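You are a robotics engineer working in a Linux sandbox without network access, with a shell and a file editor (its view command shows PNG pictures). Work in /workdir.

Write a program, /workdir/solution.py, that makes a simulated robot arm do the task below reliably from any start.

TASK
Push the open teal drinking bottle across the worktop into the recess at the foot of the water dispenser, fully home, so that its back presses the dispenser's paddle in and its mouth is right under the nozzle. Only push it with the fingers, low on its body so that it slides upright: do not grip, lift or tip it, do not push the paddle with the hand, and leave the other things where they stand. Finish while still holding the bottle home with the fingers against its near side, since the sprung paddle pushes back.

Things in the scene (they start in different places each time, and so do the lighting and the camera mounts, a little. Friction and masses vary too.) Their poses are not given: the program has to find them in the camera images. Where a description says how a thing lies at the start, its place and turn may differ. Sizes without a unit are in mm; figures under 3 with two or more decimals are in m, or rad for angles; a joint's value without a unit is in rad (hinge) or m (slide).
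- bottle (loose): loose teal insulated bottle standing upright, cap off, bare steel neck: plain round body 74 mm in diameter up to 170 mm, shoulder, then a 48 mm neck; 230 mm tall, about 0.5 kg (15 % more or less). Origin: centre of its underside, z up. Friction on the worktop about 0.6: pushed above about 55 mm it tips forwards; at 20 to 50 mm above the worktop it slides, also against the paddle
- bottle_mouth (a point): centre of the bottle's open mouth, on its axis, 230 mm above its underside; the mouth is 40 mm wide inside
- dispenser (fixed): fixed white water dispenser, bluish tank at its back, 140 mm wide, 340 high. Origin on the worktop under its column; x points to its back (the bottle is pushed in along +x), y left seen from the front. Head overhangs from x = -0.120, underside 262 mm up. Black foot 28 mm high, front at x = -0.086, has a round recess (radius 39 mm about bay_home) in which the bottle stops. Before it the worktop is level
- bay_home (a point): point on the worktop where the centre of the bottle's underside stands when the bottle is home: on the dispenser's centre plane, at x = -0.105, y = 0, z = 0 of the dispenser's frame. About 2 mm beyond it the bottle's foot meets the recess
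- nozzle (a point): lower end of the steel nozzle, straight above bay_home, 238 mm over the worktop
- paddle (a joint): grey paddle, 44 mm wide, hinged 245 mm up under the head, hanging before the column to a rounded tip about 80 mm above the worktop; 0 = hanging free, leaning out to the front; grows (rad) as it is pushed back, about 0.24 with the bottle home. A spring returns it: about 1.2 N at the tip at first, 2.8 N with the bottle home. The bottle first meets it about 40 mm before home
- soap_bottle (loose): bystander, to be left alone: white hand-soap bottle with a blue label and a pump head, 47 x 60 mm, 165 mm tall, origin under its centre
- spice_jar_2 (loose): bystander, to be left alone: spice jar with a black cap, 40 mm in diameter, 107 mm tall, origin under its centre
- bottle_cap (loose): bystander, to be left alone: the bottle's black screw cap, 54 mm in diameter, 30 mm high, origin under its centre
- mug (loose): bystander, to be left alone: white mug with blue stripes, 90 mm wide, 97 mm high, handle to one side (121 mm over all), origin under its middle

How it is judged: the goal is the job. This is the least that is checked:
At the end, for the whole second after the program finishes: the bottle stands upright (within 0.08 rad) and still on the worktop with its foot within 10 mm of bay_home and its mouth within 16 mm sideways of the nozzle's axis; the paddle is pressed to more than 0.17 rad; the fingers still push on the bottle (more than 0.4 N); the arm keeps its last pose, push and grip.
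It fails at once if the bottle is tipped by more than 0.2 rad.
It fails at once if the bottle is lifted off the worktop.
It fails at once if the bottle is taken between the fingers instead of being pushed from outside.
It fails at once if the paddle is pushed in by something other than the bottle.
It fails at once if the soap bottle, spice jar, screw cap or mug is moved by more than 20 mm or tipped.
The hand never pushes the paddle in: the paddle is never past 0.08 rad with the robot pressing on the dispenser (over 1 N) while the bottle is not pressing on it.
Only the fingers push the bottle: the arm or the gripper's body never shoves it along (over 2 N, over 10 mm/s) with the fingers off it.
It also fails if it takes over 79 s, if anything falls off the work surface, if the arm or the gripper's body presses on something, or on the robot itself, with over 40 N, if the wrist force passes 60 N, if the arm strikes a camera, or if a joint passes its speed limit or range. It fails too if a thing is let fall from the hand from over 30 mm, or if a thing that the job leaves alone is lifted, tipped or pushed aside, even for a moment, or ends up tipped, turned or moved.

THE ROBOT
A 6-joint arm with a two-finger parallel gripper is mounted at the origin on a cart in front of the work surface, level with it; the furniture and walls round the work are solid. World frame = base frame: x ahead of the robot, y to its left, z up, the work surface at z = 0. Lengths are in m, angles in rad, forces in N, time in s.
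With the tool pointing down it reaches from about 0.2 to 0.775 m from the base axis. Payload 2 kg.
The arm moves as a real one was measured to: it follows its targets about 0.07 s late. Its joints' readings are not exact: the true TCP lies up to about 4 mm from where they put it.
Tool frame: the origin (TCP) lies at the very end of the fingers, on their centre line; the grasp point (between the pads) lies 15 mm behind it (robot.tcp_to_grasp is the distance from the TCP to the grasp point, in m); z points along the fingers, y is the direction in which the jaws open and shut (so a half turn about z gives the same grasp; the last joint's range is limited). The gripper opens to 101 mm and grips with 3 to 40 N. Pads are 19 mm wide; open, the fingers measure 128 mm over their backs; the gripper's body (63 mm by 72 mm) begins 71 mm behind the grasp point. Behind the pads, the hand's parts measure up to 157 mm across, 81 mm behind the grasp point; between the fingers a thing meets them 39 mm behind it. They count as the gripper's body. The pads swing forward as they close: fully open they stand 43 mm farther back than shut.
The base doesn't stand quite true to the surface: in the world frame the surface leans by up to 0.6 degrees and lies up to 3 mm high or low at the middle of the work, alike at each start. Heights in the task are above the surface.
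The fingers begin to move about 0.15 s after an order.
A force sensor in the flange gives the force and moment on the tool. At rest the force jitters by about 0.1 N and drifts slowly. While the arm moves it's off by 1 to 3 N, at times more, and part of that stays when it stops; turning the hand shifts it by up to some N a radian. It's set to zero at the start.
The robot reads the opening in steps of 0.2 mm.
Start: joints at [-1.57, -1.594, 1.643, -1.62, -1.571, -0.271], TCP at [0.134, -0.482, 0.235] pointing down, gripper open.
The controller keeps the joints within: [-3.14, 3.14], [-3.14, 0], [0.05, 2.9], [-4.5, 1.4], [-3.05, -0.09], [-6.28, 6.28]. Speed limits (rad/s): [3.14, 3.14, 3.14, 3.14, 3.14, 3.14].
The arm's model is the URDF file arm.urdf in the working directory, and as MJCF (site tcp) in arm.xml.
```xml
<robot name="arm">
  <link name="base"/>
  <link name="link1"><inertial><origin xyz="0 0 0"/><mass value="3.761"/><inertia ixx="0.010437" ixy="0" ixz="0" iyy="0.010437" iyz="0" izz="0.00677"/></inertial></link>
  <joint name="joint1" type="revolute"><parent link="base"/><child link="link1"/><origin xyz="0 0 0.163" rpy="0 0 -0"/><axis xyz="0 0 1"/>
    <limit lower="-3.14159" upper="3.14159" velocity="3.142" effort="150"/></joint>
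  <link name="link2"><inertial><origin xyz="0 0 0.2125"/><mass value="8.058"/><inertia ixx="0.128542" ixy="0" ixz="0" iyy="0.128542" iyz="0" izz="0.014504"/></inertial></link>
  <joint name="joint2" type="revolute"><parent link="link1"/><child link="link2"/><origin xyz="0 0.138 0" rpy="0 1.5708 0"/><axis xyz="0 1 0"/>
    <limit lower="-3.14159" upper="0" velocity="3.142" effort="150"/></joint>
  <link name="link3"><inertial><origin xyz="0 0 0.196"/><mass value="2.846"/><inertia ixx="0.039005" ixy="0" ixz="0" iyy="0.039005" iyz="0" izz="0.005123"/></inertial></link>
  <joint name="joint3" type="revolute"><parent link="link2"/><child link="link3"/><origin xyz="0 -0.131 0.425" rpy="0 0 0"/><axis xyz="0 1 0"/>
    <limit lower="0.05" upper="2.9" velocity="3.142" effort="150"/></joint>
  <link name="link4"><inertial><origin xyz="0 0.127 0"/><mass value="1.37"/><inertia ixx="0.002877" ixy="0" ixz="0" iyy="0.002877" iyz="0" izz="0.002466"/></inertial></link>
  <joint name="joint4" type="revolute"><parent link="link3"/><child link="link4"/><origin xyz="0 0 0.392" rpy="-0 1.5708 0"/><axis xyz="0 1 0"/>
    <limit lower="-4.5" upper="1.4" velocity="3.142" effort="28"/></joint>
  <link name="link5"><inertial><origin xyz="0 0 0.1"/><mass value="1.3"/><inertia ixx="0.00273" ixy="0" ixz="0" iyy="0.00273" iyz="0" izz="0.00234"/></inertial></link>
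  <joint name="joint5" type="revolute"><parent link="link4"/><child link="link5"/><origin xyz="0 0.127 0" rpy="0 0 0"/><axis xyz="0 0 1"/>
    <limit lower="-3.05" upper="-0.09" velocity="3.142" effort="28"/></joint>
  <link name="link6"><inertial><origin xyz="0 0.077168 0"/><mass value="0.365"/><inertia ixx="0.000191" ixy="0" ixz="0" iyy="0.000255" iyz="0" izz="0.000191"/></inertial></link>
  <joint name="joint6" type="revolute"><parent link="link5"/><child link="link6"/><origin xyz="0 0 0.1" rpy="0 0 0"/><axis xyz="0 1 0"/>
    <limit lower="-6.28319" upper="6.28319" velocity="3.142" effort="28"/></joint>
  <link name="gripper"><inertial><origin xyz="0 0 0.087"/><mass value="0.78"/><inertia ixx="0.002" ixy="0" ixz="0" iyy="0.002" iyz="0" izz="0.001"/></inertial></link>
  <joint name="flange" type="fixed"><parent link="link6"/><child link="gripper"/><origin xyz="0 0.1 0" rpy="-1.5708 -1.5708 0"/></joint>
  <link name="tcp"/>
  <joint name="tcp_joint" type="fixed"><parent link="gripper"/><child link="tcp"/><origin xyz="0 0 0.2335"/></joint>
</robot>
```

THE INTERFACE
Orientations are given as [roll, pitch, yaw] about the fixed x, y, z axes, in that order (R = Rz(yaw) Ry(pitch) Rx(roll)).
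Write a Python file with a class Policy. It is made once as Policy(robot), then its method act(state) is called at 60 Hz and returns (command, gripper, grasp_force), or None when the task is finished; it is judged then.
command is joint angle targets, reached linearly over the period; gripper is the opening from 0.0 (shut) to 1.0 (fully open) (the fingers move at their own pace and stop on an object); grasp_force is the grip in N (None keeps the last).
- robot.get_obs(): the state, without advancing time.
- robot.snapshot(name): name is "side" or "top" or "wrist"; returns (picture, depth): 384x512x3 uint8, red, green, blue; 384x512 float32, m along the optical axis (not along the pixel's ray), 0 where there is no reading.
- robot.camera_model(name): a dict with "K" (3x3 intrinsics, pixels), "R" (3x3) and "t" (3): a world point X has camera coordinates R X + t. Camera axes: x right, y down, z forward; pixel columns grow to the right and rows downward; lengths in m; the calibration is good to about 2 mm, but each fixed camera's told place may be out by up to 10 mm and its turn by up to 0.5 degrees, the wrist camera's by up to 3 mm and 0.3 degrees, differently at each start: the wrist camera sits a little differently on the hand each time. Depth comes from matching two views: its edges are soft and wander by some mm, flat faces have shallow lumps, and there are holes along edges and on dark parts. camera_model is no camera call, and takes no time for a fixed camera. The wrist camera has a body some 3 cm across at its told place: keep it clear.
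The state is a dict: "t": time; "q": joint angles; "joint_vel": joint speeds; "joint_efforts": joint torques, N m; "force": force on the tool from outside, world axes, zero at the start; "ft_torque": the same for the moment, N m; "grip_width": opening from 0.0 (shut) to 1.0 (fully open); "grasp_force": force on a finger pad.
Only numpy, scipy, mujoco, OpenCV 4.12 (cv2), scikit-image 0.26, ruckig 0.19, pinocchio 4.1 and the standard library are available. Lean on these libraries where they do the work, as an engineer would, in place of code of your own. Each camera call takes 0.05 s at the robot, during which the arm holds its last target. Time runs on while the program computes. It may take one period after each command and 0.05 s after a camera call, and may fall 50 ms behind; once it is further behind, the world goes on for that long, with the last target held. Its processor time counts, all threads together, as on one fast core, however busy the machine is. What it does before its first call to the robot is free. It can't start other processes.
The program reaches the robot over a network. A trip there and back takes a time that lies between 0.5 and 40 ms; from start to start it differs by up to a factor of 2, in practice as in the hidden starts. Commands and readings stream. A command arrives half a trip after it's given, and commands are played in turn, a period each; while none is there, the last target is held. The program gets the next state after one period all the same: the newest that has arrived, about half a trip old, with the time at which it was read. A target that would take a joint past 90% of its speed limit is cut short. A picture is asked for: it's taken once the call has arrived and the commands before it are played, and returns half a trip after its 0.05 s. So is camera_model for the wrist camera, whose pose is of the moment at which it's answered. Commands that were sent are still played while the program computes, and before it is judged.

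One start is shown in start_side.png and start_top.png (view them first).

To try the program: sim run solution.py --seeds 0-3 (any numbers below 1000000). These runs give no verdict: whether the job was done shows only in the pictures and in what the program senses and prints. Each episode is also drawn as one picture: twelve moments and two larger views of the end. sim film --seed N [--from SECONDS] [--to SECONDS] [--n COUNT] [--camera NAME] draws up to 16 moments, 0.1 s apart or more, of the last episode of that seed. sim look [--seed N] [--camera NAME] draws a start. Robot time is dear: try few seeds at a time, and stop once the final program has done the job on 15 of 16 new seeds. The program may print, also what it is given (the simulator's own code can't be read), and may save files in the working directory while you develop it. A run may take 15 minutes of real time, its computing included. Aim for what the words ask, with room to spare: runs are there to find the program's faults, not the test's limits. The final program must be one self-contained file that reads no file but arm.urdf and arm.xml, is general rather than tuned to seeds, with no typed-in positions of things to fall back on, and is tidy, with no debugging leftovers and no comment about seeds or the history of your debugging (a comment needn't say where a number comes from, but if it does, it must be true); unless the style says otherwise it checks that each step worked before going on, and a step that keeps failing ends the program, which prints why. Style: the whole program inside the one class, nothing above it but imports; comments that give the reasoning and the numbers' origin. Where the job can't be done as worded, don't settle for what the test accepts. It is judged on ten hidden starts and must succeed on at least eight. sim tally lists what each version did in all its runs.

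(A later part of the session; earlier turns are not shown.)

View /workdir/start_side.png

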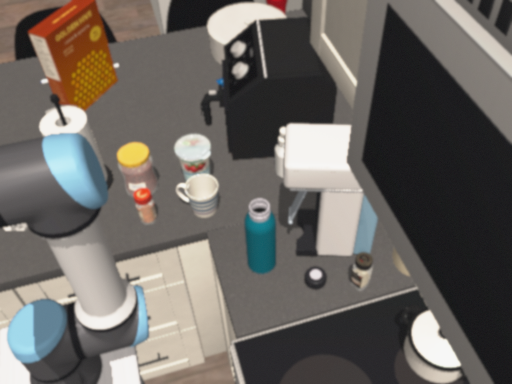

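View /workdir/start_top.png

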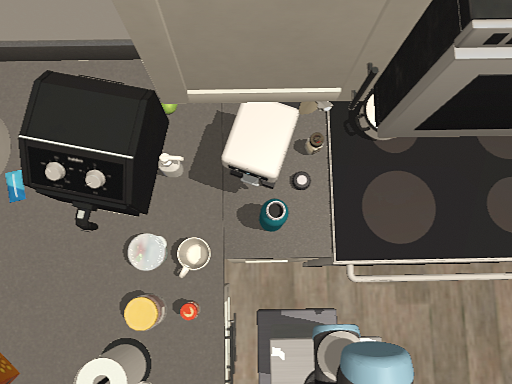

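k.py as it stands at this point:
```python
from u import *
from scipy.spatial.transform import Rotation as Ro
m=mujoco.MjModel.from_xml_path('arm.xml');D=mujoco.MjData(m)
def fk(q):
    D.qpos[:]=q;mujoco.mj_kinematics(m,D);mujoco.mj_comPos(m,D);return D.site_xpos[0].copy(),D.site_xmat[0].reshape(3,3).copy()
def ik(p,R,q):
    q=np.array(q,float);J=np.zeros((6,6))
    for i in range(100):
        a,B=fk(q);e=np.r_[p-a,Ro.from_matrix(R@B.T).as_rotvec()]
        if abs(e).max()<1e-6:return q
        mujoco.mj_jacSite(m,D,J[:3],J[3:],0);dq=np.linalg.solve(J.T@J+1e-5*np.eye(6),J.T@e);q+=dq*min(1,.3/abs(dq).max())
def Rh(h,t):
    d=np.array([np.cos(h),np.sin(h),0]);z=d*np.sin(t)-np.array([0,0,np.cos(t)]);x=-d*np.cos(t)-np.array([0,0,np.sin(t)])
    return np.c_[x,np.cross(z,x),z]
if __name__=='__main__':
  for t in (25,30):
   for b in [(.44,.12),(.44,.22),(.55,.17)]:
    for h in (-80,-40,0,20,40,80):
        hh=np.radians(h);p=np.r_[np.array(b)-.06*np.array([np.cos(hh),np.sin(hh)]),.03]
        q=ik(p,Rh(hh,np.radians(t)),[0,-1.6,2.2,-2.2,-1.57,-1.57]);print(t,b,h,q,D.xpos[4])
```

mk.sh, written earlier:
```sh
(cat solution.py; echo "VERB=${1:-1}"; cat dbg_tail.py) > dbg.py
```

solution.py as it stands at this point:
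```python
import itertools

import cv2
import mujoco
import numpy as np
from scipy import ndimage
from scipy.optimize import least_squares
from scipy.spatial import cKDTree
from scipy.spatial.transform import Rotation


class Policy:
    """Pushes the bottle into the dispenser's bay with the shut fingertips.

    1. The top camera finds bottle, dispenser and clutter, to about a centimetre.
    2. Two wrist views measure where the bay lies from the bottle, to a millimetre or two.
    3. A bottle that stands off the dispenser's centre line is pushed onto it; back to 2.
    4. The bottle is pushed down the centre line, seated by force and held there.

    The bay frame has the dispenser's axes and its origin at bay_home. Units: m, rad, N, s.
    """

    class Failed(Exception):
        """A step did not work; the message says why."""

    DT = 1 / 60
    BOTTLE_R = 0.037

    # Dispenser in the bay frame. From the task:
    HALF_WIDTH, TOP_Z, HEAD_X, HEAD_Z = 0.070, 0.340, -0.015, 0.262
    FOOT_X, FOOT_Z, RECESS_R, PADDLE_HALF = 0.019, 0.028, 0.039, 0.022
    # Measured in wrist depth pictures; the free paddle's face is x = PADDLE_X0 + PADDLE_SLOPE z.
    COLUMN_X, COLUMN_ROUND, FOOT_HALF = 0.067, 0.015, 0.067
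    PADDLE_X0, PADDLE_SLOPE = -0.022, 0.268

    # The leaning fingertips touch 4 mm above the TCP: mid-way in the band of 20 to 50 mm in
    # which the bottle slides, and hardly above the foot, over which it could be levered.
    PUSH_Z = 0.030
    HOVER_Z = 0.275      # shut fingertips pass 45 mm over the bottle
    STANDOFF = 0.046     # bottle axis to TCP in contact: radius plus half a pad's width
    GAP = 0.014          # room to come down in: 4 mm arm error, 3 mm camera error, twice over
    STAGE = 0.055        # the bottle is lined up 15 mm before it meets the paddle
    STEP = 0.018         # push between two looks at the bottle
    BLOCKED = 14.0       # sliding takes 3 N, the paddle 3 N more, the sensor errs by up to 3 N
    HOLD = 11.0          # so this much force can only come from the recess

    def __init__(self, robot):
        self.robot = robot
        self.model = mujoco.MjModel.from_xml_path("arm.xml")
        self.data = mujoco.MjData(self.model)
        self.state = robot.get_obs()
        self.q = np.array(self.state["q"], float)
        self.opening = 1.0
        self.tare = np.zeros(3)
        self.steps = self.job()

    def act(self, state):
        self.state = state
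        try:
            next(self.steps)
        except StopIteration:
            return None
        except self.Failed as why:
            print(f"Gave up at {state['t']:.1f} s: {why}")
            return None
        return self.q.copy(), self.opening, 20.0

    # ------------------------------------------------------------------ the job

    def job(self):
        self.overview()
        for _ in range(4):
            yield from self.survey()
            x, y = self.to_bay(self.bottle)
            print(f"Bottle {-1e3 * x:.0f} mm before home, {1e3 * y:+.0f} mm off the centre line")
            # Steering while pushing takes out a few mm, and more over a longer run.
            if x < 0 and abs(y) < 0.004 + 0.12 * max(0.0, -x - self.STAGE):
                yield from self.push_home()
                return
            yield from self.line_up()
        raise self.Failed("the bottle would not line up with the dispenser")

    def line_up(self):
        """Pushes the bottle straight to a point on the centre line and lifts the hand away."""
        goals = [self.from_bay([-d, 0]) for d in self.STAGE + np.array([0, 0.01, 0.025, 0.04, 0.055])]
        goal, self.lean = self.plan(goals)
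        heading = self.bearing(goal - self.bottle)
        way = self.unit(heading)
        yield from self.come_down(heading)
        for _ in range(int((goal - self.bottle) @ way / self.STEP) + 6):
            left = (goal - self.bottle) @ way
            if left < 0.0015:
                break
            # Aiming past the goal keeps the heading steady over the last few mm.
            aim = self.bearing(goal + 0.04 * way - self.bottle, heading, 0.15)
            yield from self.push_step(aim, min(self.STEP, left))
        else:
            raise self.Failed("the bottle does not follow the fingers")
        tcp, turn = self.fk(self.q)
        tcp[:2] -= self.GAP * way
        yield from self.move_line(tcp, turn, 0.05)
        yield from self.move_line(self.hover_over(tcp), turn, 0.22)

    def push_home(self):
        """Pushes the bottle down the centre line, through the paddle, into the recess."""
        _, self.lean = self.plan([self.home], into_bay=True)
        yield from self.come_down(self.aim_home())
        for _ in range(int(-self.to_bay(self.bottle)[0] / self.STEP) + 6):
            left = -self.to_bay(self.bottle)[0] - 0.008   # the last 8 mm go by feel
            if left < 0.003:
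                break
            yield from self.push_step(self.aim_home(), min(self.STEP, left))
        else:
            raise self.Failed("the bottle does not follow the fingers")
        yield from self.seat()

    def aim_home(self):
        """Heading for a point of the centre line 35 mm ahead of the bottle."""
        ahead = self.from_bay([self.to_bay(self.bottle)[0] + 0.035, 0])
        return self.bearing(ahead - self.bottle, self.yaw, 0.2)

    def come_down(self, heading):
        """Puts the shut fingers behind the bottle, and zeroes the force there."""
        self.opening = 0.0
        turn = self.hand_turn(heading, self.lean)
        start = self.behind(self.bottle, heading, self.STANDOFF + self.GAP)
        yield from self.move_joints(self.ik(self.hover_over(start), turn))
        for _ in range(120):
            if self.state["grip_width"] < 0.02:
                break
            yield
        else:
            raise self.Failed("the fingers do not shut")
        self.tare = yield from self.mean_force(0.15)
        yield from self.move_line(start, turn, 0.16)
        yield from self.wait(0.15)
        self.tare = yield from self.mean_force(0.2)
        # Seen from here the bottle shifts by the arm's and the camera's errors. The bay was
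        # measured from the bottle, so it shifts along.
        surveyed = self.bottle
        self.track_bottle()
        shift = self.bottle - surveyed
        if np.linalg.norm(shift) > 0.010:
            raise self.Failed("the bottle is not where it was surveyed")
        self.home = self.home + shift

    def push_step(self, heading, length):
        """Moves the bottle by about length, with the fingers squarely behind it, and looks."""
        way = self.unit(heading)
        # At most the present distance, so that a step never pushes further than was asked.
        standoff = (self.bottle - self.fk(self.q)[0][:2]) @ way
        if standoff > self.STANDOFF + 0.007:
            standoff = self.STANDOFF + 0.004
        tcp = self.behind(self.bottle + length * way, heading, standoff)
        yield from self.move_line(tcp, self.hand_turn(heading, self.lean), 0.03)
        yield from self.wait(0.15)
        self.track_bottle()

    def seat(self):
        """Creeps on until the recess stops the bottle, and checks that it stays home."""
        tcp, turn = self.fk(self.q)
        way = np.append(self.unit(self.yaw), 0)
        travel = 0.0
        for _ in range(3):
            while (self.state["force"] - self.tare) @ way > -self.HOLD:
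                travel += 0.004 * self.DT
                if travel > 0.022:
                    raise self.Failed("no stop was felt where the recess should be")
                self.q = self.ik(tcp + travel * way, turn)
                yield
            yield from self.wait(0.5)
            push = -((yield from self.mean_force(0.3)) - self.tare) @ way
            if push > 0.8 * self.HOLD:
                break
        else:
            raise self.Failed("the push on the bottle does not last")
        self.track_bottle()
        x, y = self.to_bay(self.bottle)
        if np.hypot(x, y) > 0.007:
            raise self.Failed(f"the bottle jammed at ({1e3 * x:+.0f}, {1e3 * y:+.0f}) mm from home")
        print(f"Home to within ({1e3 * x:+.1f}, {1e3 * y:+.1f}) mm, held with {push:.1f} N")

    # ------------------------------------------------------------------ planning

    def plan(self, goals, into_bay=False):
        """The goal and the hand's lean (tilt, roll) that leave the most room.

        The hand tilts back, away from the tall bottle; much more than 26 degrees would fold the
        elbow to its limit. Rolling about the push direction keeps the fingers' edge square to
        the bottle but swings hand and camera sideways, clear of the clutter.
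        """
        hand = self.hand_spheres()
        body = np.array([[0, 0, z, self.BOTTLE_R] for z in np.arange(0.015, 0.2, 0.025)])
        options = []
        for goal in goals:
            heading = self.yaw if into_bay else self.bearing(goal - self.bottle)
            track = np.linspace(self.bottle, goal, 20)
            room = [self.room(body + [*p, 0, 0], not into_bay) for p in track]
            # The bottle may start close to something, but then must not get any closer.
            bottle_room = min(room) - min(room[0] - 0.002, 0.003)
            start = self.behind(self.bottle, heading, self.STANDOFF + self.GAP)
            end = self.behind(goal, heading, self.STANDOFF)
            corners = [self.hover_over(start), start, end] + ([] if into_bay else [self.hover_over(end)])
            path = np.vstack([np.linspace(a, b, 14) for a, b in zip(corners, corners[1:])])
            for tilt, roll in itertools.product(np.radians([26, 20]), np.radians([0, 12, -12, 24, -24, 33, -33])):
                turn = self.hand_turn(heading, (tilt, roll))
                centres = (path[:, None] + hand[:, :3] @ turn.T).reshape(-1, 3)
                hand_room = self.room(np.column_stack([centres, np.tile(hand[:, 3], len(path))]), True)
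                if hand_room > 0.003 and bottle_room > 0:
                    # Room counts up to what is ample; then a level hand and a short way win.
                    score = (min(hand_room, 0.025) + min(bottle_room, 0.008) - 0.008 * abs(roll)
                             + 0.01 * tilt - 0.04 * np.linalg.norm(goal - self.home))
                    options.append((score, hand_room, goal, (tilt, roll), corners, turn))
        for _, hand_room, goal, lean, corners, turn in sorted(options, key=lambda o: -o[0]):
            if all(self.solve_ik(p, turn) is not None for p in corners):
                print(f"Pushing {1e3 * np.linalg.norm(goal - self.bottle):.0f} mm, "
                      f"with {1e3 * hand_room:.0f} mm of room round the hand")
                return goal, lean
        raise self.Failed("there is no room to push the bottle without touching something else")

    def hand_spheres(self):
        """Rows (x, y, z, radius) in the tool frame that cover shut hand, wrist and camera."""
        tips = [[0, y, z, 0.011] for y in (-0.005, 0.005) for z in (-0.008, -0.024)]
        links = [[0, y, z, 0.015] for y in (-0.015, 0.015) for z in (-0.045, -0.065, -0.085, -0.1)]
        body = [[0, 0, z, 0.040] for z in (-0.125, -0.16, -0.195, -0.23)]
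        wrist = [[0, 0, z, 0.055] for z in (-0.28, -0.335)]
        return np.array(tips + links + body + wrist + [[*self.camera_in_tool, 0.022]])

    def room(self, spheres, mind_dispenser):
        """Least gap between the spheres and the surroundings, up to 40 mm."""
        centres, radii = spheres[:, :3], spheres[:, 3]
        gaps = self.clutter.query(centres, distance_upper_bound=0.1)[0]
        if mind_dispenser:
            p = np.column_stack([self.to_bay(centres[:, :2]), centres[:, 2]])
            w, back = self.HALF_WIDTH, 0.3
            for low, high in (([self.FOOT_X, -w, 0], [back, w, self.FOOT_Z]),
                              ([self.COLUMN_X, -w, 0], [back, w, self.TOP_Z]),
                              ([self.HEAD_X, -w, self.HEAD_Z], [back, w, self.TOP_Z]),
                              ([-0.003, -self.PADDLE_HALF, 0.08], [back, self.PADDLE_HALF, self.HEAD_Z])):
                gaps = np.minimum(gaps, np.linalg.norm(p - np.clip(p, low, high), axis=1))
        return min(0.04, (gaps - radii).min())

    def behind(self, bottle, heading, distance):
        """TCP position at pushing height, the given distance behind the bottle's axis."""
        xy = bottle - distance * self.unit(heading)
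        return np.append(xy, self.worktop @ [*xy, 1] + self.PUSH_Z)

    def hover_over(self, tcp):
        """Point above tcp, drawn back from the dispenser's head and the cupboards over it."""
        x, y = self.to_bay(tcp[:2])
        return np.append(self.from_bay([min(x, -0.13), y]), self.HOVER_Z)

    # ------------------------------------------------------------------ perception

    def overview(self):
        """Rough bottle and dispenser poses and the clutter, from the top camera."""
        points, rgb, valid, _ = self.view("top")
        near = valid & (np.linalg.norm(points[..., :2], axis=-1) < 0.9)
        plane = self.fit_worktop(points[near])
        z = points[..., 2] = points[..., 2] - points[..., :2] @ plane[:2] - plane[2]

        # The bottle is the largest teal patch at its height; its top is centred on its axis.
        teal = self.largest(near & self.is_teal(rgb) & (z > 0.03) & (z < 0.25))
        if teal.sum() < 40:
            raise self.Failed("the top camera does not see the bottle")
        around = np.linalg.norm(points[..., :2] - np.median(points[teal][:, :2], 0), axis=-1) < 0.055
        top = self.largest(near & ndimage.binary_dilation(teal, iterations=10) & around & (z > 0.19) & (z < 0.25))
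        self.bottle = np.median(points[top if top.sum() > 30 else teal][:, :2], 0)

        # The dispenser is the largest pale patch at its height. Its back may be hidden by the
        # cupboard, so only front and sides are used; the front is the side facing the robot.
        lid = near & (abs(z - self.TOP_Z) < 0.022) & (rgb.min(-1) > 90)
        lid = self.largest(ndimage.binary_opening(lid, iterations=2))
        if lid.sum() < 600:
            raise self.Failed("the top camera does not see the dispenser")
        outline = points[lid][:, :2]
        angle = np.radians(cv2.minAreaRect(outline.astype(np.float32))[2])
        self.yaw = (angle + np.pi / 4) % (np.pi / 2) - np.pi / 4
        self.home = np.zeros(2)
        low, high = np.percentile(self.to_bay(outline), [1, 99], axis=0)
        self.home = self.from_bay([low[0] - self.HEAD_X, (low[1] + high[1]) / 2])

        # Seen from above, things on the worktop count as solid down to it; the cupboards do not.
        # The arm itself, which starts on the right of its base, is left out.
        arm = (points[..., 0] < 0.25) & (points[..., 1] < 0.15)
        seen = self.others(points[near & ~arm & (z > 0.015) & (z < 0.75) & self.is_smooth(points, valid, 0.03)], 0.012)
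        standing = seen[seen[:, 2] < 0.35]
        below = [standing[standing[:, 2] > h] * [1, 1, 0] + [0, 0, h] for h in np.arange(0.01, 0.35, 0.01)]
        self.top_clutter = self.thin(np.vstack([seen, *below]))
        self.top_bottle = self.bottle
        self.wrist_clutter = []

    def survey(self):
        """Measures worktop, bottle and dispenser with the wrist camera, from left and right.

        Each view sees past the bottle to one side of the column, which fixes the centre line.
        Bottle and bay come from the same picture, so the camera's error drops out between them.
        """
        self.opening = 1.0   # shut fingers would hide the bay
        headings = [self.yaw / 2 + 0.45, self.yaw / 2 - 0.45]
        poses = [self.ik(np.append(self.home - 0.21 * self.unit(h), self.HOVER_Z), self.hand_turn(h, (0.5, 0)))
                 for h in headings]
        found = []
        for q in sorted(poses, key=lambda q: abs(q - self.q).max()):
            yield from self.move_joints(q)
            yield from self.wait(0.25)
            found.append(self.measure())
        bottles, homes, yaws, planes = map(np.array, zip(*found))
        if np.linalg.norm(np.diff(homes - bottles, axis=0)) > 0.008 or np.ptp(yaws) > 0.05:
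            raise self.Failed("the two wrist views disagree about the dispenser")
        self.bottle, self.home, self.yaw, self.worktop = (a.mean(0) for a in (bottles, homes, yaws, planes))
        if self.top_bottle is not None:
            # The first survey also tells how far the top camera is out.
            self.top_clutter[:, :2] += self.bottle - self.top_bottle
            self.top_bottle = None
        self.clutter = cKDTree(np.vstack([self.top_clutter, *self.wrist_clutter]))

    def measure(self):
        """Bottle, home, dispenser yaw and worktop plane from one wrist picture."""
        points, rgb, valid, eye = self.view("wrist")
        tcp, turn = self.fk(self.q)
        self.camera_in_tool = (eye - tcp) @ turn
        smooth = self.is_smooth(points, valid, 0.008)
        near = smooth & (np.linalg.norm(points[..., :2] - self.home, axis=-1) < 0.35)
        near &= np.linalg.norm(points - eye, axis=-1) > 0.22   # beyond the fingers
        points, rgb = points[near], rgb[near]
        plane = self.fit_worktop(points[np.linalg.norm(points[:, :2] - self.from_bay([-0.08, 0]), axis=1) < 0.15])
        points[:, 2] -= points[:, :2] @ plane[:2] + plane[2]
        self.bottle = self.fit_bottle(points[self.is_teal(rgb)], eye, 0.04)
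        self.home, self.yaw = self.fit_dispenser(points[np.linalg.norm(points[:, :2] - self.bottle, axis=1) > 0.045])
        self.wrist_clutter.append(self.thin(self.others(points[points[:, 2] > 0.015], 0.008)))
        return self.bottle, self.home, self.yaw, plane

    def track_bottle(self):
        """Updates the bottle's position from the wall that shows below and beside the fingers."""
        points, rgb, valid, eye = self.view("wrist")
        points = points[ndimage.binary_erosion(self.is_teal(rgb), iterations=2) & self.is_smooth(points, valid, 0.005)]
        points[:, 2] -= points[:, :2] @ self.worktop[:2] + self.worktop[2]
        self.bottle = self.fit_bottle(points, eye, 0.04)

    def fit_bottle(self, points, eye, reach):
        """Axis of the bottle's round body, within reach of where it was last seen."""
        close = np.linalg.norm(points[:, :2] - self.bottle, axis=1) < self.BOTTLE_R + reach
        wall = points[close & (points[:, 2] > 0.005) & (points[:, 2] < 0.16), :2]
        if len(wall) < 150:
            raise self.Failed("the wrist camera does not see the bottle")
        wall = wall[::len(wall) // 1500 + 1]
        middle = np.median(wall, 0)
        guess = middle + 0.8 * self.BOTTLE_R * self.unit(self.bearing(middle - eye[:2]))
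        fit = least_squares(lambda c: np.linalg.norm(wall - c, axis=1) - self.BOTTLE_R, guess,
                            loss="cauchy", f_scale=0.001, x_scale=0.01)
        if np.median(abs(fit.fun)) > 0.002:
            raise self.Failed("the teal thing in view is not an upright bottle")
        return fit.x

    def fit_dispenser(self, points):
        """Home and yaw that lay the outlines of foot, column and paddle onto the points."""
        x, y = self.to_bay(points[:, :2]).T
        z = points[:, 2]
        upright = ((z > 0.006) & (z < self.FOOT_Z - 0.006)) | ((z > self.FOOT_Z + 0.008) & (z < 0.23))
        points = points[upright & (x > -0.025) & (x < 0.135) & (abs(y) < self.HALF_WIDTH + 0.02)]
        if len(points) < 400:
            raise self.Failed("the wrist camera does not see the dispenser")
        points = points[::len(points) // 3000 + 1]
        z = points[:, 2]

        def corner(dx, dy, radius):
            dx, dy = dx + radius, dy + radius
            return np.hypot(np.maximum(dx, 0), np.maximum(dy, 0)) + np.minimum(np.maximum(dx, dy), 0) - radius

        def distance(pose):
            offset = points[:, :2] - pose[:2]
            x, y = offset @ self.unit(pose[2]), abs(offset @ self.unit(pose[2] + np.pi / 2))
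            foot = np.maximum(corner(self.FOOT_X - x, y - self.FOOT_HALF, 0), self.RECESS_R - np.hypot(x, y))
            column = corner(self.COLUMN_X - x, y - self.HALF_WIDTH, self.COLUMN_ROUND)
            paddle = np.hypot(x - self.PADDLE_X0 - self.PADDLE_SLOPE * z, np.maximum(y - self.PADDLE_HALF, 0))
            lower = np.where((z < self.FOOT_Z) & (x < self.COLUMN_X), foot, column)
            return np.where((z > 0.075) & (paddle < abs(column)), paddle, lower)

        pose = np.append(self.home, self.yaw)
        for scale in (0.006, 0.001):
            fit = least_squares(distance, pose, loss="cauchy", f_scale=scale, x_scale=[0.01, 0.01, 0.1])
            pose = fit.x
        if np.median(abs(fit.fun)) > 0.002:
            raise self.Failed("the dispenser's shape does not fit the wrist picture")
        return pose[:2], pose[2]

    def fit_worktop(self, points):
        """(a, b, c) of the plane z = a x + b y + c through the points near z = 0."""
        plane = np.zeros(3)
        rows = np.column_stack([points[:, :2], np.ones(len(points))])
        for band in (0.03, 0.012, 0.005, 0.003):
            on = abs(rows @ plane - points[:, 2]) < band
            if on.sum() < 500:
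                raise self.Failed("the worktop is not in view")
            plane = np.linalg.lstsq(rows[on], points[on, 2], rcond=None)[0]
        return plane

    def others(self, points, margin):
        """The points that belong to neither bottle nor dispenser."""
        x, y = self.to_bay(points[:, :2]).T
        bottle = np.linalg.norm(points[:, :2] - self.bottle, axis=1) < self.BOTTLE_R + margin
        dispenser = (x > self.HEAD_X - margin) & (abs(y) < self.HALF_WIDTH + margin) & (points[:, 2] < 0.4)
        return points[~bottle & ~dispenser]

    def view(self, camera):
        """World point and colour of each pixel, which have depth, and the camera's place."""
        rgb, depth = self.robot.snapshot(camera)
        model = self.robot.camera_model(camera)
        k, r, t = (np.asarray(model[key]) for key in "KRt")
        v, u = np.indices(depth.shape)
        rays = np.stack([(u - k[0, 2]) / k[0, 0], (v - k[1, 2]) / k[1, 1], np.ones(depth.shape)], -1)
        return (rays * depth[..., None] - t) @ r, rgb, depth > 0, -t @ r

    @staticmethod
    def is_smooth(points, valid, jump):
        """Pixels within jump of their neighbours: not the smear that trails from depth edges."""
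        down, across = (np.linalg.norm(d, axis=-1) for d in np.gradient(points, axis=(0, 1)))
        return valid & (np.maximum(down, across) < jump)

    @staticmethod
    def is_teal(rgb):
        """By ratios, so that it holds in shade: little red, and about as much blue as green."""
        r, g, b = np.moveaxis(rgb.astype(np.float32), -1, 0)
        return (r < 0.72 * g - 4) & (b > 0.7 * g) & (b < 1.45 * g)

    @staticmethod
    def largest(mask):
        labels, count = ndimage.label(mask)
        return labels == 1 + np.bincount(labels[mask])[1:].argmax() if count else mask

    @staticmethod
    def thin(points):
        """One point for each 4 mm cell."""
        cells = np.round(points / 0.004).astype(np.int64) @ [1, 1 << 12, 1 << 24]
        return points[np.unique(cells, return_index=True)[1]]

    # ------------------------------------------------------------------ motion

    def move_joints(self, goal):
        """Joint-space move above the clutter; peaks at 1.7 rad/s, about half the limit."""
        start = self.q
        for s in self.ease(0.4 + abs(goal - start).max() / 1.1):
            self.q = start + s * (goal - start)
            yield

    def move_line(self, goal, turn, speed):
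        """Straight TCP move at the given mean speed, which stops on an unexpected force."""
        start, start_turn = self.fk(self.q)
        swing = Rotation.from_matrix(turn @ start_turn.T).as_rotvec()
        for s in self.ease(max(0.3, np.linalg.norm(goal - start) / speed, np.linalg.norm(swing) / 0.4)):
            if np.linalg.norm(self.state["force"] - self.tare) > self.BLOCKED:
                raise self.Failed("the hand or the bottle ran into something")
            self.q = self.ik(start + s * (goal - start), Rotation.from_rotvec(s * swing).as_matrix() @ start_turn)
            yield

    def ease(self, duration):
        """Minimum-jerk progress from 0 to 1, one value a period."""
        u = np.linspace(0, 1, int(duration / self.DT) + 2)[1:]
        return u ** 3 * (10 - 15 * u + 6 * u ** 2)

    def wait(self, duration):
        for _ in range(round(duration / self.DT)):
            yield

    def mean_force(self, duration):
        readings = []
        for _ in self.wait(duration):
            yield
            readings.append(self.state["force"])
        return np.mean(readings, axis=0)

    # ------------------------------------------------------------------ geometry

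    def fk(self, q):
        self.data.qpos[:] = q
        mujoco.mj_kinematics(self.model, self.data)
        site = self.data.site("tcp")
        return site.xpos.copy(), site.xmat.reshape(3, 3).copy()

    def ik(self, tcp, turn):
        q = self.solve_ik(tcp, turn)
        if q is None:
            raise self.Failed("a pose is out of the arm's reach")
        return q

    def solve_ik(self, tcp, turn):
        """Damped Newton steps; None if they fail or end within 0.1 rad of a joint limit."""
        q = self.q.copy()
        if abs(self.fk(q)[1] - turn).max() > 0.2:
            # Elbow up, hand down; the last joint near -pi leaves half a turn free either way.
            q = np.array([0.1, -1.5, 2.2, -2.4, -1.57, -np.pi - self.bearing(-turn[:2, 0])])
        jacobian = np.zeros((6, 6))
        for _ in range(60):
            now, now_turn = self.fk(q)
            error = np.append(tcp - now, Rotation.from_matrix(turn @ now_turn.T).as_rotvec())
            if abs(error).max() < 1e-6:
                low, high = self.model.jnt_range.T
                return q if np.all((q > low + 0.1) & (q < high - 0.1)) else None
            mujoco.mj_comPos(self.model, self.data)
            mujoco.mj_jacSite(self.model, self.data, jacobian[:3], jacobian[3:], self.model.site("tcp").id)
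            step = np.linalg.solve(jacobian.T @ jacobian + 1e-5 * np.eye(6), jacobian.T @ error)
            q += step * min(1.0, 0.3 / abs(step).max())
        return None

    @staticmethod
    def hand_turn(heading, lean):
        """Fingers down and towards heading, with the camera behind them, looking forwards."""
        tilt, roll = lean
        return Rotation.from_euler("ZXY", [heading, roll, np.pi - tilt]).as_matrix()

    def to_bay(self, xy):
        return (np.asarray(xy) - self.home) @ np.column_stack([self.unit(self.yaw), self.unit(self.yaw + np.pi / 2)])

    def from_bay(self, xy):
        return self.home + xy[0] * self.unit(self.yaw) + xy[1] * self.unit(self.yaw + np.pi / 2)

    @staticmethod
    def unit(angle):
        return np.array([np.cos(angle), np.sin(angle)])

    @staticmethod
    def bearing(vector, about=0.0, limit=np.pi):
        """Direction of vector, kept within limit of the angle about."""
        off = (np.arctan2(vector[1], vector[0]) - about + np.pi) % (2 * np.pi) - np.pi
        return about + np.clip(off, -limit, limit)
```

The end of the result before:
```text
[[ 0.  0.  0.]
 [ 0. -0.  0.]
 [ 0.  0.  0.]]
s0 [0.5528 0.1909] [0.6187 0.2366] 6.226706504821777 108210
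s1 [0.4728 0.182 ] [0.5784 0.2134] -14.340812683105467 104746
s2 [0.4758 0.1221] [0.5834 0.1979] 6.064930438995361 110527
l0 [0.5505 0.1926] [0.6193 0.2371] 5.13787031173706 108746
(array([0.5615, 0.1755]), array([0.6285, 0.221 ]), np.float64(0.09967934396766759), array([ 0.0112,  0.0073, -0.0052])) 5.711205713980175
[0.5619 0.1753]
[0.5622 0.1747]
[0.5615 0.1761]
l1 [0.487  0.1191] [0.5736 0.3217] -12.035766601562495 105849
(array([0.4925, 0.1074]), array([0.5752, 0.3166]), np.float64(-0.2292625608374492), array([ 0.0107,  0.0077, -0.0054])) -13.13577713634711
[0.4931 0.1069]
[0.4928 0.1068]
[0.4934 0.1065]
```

```bash
cd /workdir; python3 - <<'E'
s=open('solution.py').read()
s=s.replace("""        self.bottle = self.fit_bottle(points[self.is_teal(rgb)], eye, 0.04)
""","""        expected = self.bottle
        self.bottle = self.fit_bottle(points[self.is_teal(rgb)], eye, 0.04)
        self.home = self.home + self.bottle - expected   # the last view was out by this much
""")
open('solution.py','w').write(s)
E
sh mk.sh; sim run dbg.py --seeds 1
```

```text
seed 1: ran (39.03 s, 0.76 s of it while the program computed)
  peaks (forces smoothed over 0.04 s; joint_speed as a share of its limit): {'wrist_N': 17.07, 'joint_speed': 0.56}
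  printed:
    log 0
    top [550.5 192.6] [619.3 237.1] 5.1
     view t2.9 [559.5 174.9] [626.5 220.3] rel [67.  45.4] 6.1 2.7
     view t5.2 [562.5 178. ] [629.6 223.4] rel [67.2 45.4] 6.3 2.5
    Bottle 72 mm before home, -38 mm off the centre line
    Pushing 41 mm, with 38 mm of room round the hand
     lean [26.  0.] goal [-55.  -0.] hd 73
      t8.8 bay [-68.3 -34.6] moved [ 4.3 -1.7] off [64.3 -1.7] F [-0.   0.1] -0.2
      t10.1 bay [-65.5 -24.4] moved [14.8 -0.5] off [46.8 -0.5] F [-2.2 -0.2] -0.5
      t11.0 bay [-58.2  -7.8] moved [18.  -0.5] off [46.8 -0.5] F [-1.6 -1. ] -0.6
      t11.6 bay [-56.2  -4.1] moved [ 4.2 -0.6] off [46.9 -0.6] F [-2.1 -1.2] -0.5
     view t14.5 [574.8 213. ] [630.1 223.4] rel [55.3 10.4] 6.1 2.9
     view t16.9 [571.7 210.2] [626.7 220. ] rel [55.   9.8] 6.2 3.0
    Bottle 56 mm before home, -4 mm off the centre line
    Pushing 4 mm, with 29 mm of room round the hand
     lean [26.  0.] goal [-55.   0.] hd 84
      t22.1 bay [-53.4  -0.4] moved [ 4.2 -1.6] off [64.2 -1.6] F [-0. -0.] 0.0
     view t25.3 [574.8 213.1] [630.1 223.2] rel [55.2 10.1] 6.1 3.0
     view t27.6 [571.7 209.9] [626.8 219.7] rel [55.1  9.8] 6.4 3.1
    Bottle 56 mm before home, -4 mm off the centre line
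    Pushing 56 mm, with 40 mm of room round the hand
     lean [26.  0.] goal [0. 0.] hd 10
      t31.2 bay [-54.3  -3.1] moved [1.7 0.6] off [61.7  0.6] F [ 0.1 -0.1] -0.2
      t32.4 bay [-41.1  -2.6] moved [14.9 -0.4] off [46.9 -0.4] F [-2.7  0.3] 1.6
      t33.3 bay [-23.4  -0.6] moved [17.8  0.7] off [46.7  0.7] F [-5.   0.5] 3.7
      t34.1 bay [-8.   0.9] moved [15.4  1.2] off [46.6  1.2] F [-5.3 -0.2] 3.7
      t37.5 bay [1.3 0.8] moved [ 9.3 -0.2] off [46.   1.2] F [-14.8  -0.2] 9.5
    Home to within (+1.3, +0.8) mm, held with 14.7 N
seed 1 drawn, picture: /workdir/pics/film_6_1.png
1 run
```

View /workdir/pics/film_6_1.png

```bash
cd /workdir; cat > f.py <<'E'
from k import *
import sys
d=pickle.load(open(f'd/r{sys.argv[1]}.pk','rb'));F=np.array(d['f']);h,y=d['home'];R=Ro.from_euler('z',y).as_matrix()
for r in F[-int(sys.argv[2])::int(sys.argv[3])]:
    print('%.2f'%r[0],((fk(r[1:7])[0]-[*h,0])@R*1e3).round(1),((fk(r[10:16])[0]-[*h,0])@R*1e3).round(1),(r[7:10]@R).round(1))
E
python3 f.py 0 330 6
```

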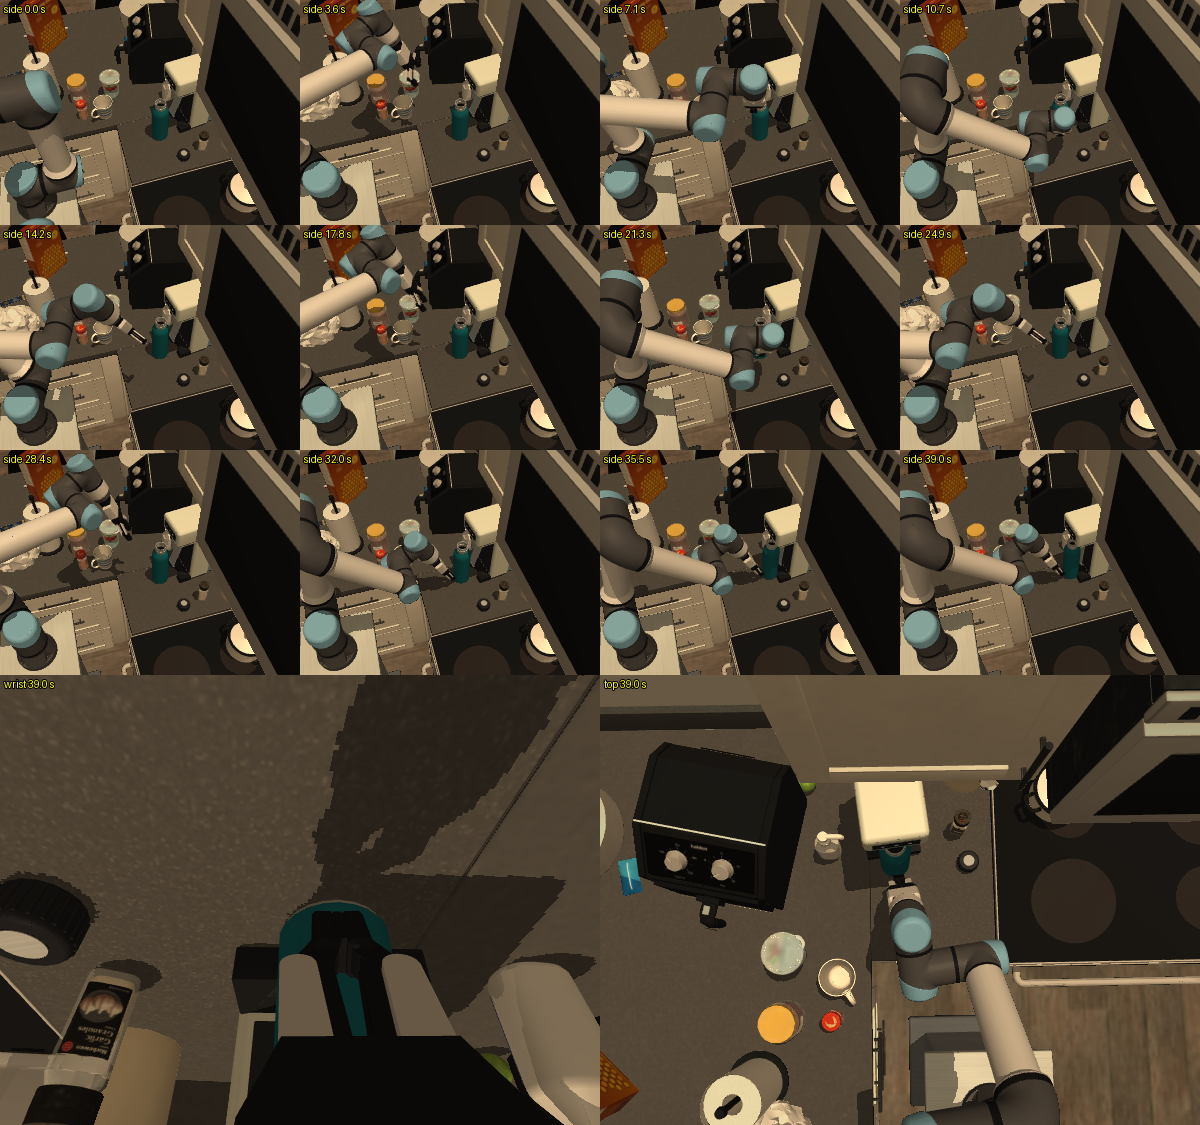

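```text
31.69 [-111.9  -10.6   32.4] [-107.    -9.9   32.5] [-1.2  0.4 -1.2]
31.79 [-107.2  -10.    32.5] [-101.6   -9.2   32.5] [-1.1  0.3  0.3]
31.89 [-102.    -9.3   32.4] [-96.3  -8.5  32.6] [-4.5  0.4  0.1]
31.99 [-96.7  -8.6  32.5] [-91.9  -8.   32.6] [-2.2  0.1  0.5]
32.09 [-92.3  -8.   32.6] [-89.1  -7.6  32.7] [-2.5  0.2  0.1]
32.19 [-89.3  -7.7  32.7] [-87.9  -7.4  32.7] [-2.6  0.1  0.9]
32.29 [-88.   -7.5  32.7] [-87.7  -7.4  32.7] [-2.1 -0.3  1.7]
32.39 [-87.8  -7.4  32.7] [-87.7  -7.4  32.7] [-2.3  0.1  1.6]
32.59 [-87.8  -7.4  32.7] [-87.5  -7.4  32.7] [-2.8  0.2  1.3]
32.69 [-87.5  -7.4  32.7] [-85.5  -7.1  32.7] [-3.4 -0.1  1.9]
32.79 [-85.6  -7.1  32.7] [-81.   -6.4  32.8] [-5.4  0.4  2.1]
32.89 [-81.4  -6.5  32.7] [-75.7  -5.6  32.8] [-4.4  0.1  2.3]
32.99 [-76.2  -5.7  32.8] [-71.6  -5.   32.9] [-5.2  0.5  2.3]
33.09 [-72.1  -5.   32.9] [-70.   -4.8  32.9] [-4.9 -0.1  1.5]
33.19 [-70.2  -4.7  32.9] [-69.9  -4.8  32.9] [-4.8  0.4  3.5]
33.29 [-70.   -4.7  32.9] [-69.9  -4.8  32.9] [-5.2  0.3  3.8]
33.49 [-70.   -4.7  32.9] [-69.1  -4.6  32.9] [-5.4  0.4  3.5]
33.59 [-69.2  -4.5  32.9] [-65.7  -3.8  33. ] [-6.4  0.4  3.3]
33.69 [-66.   -3.8  32.9] [-60.4  -2.6  33. ] [-4.6  0.6  3.1]
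33.79 [-61.   -2.7  33. ] [-56.2  -1.6  33.1] [-5.5  0.3  2.9]
33.89 [-56.6  -1.6  33. ] [-54.6  -1.2  33.1] [-5.2  0.1  2.8]
33.99 [-54.9  -1.2  33.1] [-54.6  -1.2  33.1] [-4.6 -0.6  3.6]
34.09 [-54.7  -1.1  33.1] [-54.5  -1.2  33.1] [-5.2 -0.3  3.7]
34.29 [-54.7  -1.1  33.1] [-54.1  -1.2  33.1] [-5.3 -0.1  3.7]
34.39 [-54.2  -1.1  33.1] [-53.7  -1.2  33.1] [-5.9  0.1  3.8]
34.49 [-53.8  -1.1  33.1] [-53.3  -1.2  33.1] [-6.  -0.1  3.8]
34.59 [-53.5  -1.1  33.1] [-52.9  -1.2  33.1] [-6.   0.3  4.3]
34.69 [-53.1  -1.2  33.1] [-52.5  -1.2  33.1] [-6.2  0.5  4.1]
34.79 [-52.6  -1.1  33.1] [-52.1  -1.2  33.1] [-5.9  0.2  3.8]
34.89 [-52.3  -1.1  33.1] [-51.7  -1.2  33.1] [-5.8  0.4  3.6]
34.99 [-51.9  -1.1  33.1] [-51.3  -1.2  33.1] [-5.9  0.2  4.3]
35.09 [-51.4  -1.1  33.1] [-50.9  -1.2  33.1] [-6.   0.8  4.3]
35.19 [-51.   -1.1  33.2] [-50.5  -1.2  33.1] [-6.2  1.1  4.5]
35.29 [-50.7  -1.1  33.1] [-50.1  -1.2  33.1] [-6.3  1.   4.1]
35.39 [-50.2  -1.1  33.2] [-49.7  -1.2  33.1] [-6.5  0.8  3.9]
35.49 [-49.8  -1.1  33.2] [-49.3  -1.2  33.1] [-6.6  0.6  4.3]
35.59 [-49.5  -1.1  33.1] [-48.9  -1.2  33.1] [-6.8  0.5  3.9]
35.69 [-49.   -1.1  33.2] [-48.5  -1.2  33.1] [-6.3  0.9  4.3]
35.79 [-48.6  -1.1  33.2] [-48.1  -1.2  33.1] [-6.9  0.7  4.7]
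35.89 [-48.2  -1.1  33.2] [-47.7  -1.2  33.1] [-6.9  0.9  4.7]
35.99 [-47.8  -1.1  33.2] [-47.3  -1.2  33.1] [-6.7  0.7  5.1]
36.09 [-47.4  -1.1  33.2] [-46.9  -1.2  33.1] [-6.7  1.   4.1]
36.19 [-47.   -1.1  33.2] [-46.5  -1.2  33.1] [-7.   1.   4.8]
36.29 [-46.6  -1.1  33.2] [-46.1  -1.2  33.1] [-6.9  1.5  5. ]
36.39 [-46.2  -1.1  33.2] [-45.7  -1.2  33.1] [-6.5  0.5  4.7]
36.49 [-45.8  -1.1  33.2] [-45.3  -1.2  33.1] [-6.6  0.6  4.3]
36.59 [-45.4  -1.1  33.2] [-44.9  -1.2  33.1] [-7.3  0.4  4.2]
36.69 [-45.2  -1.1  33.1] [-44.6  -1.2  33.1] [-12.   -0.4   8. ]
36.79 [-45.1  -1.1  33.1] [-44.6  -1.2  33.1] [-14.9  -0.5   9.5]
36.89 [-45.1  -1.1  33.1] [-44.6  -1.2  33.1] [-14.9  -0.4   9.4]
36.99 [-45.1  -1.1  33.1] [-44.6  -1.2  33.1] [-14.7  -0.4   9.3]
37.09 [-45.1  -1.1  33.1] [-44.6  -1.2  33.1] [-14.6  -0.8   9.6]
37.19 [-45.1  -1.1  33.1] [-44.6  -1.2  33.1] [-14.7  -0.3   9.5]
37.29 [-45.1  -1.   33.1] [-44.6  -1.2  33.1] [-14.8  -0.3   9.6]
37.39 [-45.1  -1.1  33.1] [-44.6  -1.2  33.1] [-14.7  -0.3   9.4]
```

```bash
cd /workdir; python3 - <<'E'
s=open('solution.py').read()
s=s.replace("""        way = self.unit(heading)
        yield from self.come_down(heading)
        for _ in range(int((goal""","""        way = self.unit(heading)
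        goal = goal + (yield from self.come_down(heading))
        for _ in range(int((goal""")
s=s.replace('''"""Puts the shut fingers behind the bottle, and zeroes the force there."""''','''"""Puts the shut fingers behind the bottle, zeroes the force, returns the scene's shift."""''')
s=s.replace("""        self.home = self.home + shift
""","""        self.home = self.home + shift
        return shift
""")
s=s.replace("""        travel = 0.0
        for _ in range(3):
            while (self.state["force"] - self.tare) @ way > -self.HOLD:
                travel += 0.004 * self.DT
""","""        stopped = -((yield from self.mean_force(0.2)) - self.tare) @ way + self.STOP_RISE
        travel = 0.0
        for _ in range(6):
            while -(self.state["force"] - self.tare) @ way < stopped:
                travel += 0.003 * self.DT   # the contact is stiff, and the arm 0.1 s late
""")
s=s.replace("if push > 0.8 * self.HOLD:","if push > stopped - 1.0:   # else it was the sensor's error in motion")
s=s.replace("""    BLOCKED = 14.0       # sliding takes 3 N, the paddle 3 N more, the sensor errs by up to 3 N
    HOLD = 11.0          # so this much force can only come from the recess
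""","""    BLOCKED = 18.0       # twice the 9 N that sliding against the paddle was measured to take
    STOP_RISE = 5.0      # over the last 10 mm, friction and paddle were measured to add only 2 N
""")
open('solution.py','w').write(s)
E
sh mk.sh; sim run dbg.py --seeds 28; sim run dbg.py --seeds 61;sim run dbg.py --seeds 58
```

```text
seed 28: ran (7.27 s, 0.42 s of it while the program computed)
  peaks (forces smoothed over 0.04 s; joint_speed as a share of its limit): {'wrist_N': 1.2, 'joint_speed': 0.54}
  printed:
    log 1
    top [582.4 277.7] [580.5 126.7] 14.4
     view t2.9 [590.6 262. ] [581. 111.] rel [  -9.5 -151. ] 12.6 0.9
     view t5.5 [593.1 262.2] [583.5 112. ] rel [  -9.6 -150.3] 12.6 0.2
    Bottle -42 mm before home, +145 mm off the centre line
    Gave up at 5.5 s: there is no room to push the bottle without touching something else
seed 28 drawn, picture: /workdir/pics/film_7_28.png
1 run
seed 61: stopped at 1.92 s: the force at the wrist passed 60 N (1.92 s, 0.13 s of it while the program computed)
  peaks (forces smoothed over 0.04 s; joint_speed as a share of its limit): {'wrist_N': 63.24, 'joint_speed': 0.6}
  printed:
    log 2
    top [569.9 323.7] [575.9 214.8] -16.7
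seed 61 drawn, picture: /workdir/pics/film_8_61.png
1 run
seed 58: ran (40.28 s, 0.44 s of it while the program computed)
  peaks (forces smoothed over 0.04 s; joint_speed as a share of its limit): {'wrist_N': 34.74, 'joint_speed': 0.55}
  printed:
    log 2
    top [516.9  81.1] [578.9 313.2] -0.7
     view t3.1 [510.5  81.4] [573.2 317.4] rel [ 62.6 236. ] -2.1 -0.1
     view t5.3 [512.3  81.6] [575.1 318.4] rel [ 62.8 236.7] -2.2 -0.4
    Bottle 54 mm before home, -239 mm off the centre line
    Pushing 239 mm, with 7 mm of room round the hand
     lean [26.  0.] goal [-55.   0.] hd 88
      t9.8 bay [ -48.8 -237.8] moved [ 0.7 -5.2] off [60.7 -5.2] F [-0. -0.] -0.2
      t11.0 bay [ -53.3 -226.1] moved [12.4 -0.8] off [44.4 -0.8] F [-1.   0.2] -0.6
      t11.9 bay [ -53.1 -208.1] moved [18.  -0.3] off [44.5 -0.3] F [-1.4 -0. ] -1.2
      t12.8 bay [ -53.1 -190.2] moved [17.9 -0.1] off [44.3 -0.1] F [-1.6 -0.5] -1.0
      t13.6 bay [ -53.1 -172.1] moved [18.1 -0.2] off [44.5 -0.2] F [-0.6  0.7] -1.5
      t14.5 bay [ -53.2 -154.1] moved [17.9 -0.1] off [44.4 -0.1] F [-1.  -0.4] -1.9
      t15.4 bay [ -53.4 -136.1] moved [18. -0.] off [44.4 -0. ] F [-1.1 -0.9] -1.2
      t16.3 bay [ -53.5 -118.2] moved [18. -0.] off [44.4 -0. ] F [-1.4 -0.6] -1.3
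      t17.2 bay [ -53.7 -100.2] moved [18. -0.] off [44.4 -0. ] F [-1.6  0.2] -1.3
      t18.0 bay [-53.8 -82.2] moved [18.  -0.1] off [44.4 -0.1] F [-2.  -0.5] -1.6
      t18.9 bay [-54.  -64.2] moved [17.9  0. ] off [44.3  0. ] F [-2.3  0.1] -1.2
      t19.8 bay [-54.1 -46.1] moved [18.2 -0.1] off [44.5 -0.1] F [-1.  -0.6] -1.9
      t20.7 bay [-54.3 -28.1] moved [18. -0.] off [44.4 -0. ] F [-1.9 -0.3] -1.2
      t21.6 bay [-54.4 -10.1] moved [18.  -0.1] off [44.4 -0.1] F [-1.5 -0.5] -2.2
      t22.2 bay [-54.4  -0. ] moved [10.1 -0.1] off [44.4 -0.1] F [-1.9 -0.8] -1.4
     view t25.6 [522.5 319.8] [575.2 318.6] rel [52.7 -1.2] -2.4 1.2
     view t27.8 [521.1 319.5] [573.2 317.1] rel [52.1 -2.4] -1.9 1.8
    Bottle 52 mm before home, -0 mm off the centre line
    Pushing 52 mm, with 29 mm of room round the hand
     lean [20.  0.] goal [0. 0.] hd -2
      t31.2 bay [-51.5   0.3] moved [1.  0.5] off [61.   0.5] F [0.  0.2] 0.2
      t32.5 bay [-39.7  -0.4] moved [12.8 -0.3] off [44.8 -0.3] F [-1.4 -0.8] 1.0
      t33.4 bay [-21.9  -0.3] moved [17.8 -0.1] off [44.5 -0.1] F [-3.6 -0.4] 3.8
      t34.1 bay [-8.1 -0.1] moved [13.8  0.1] off [44.4  0.1] F [-4.4 -1. ] 5.0
      t38.7 bay [1.8 0.1] moved [9.9 0.1] off [43.8  0.2] F [-12.   -2.6] 9.1
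    Home to within (+1.8, +0.1) mm, held with 11.9 N
seed 58 drawn, picture: /workdir/pics/film_9_58.png
1 run
```

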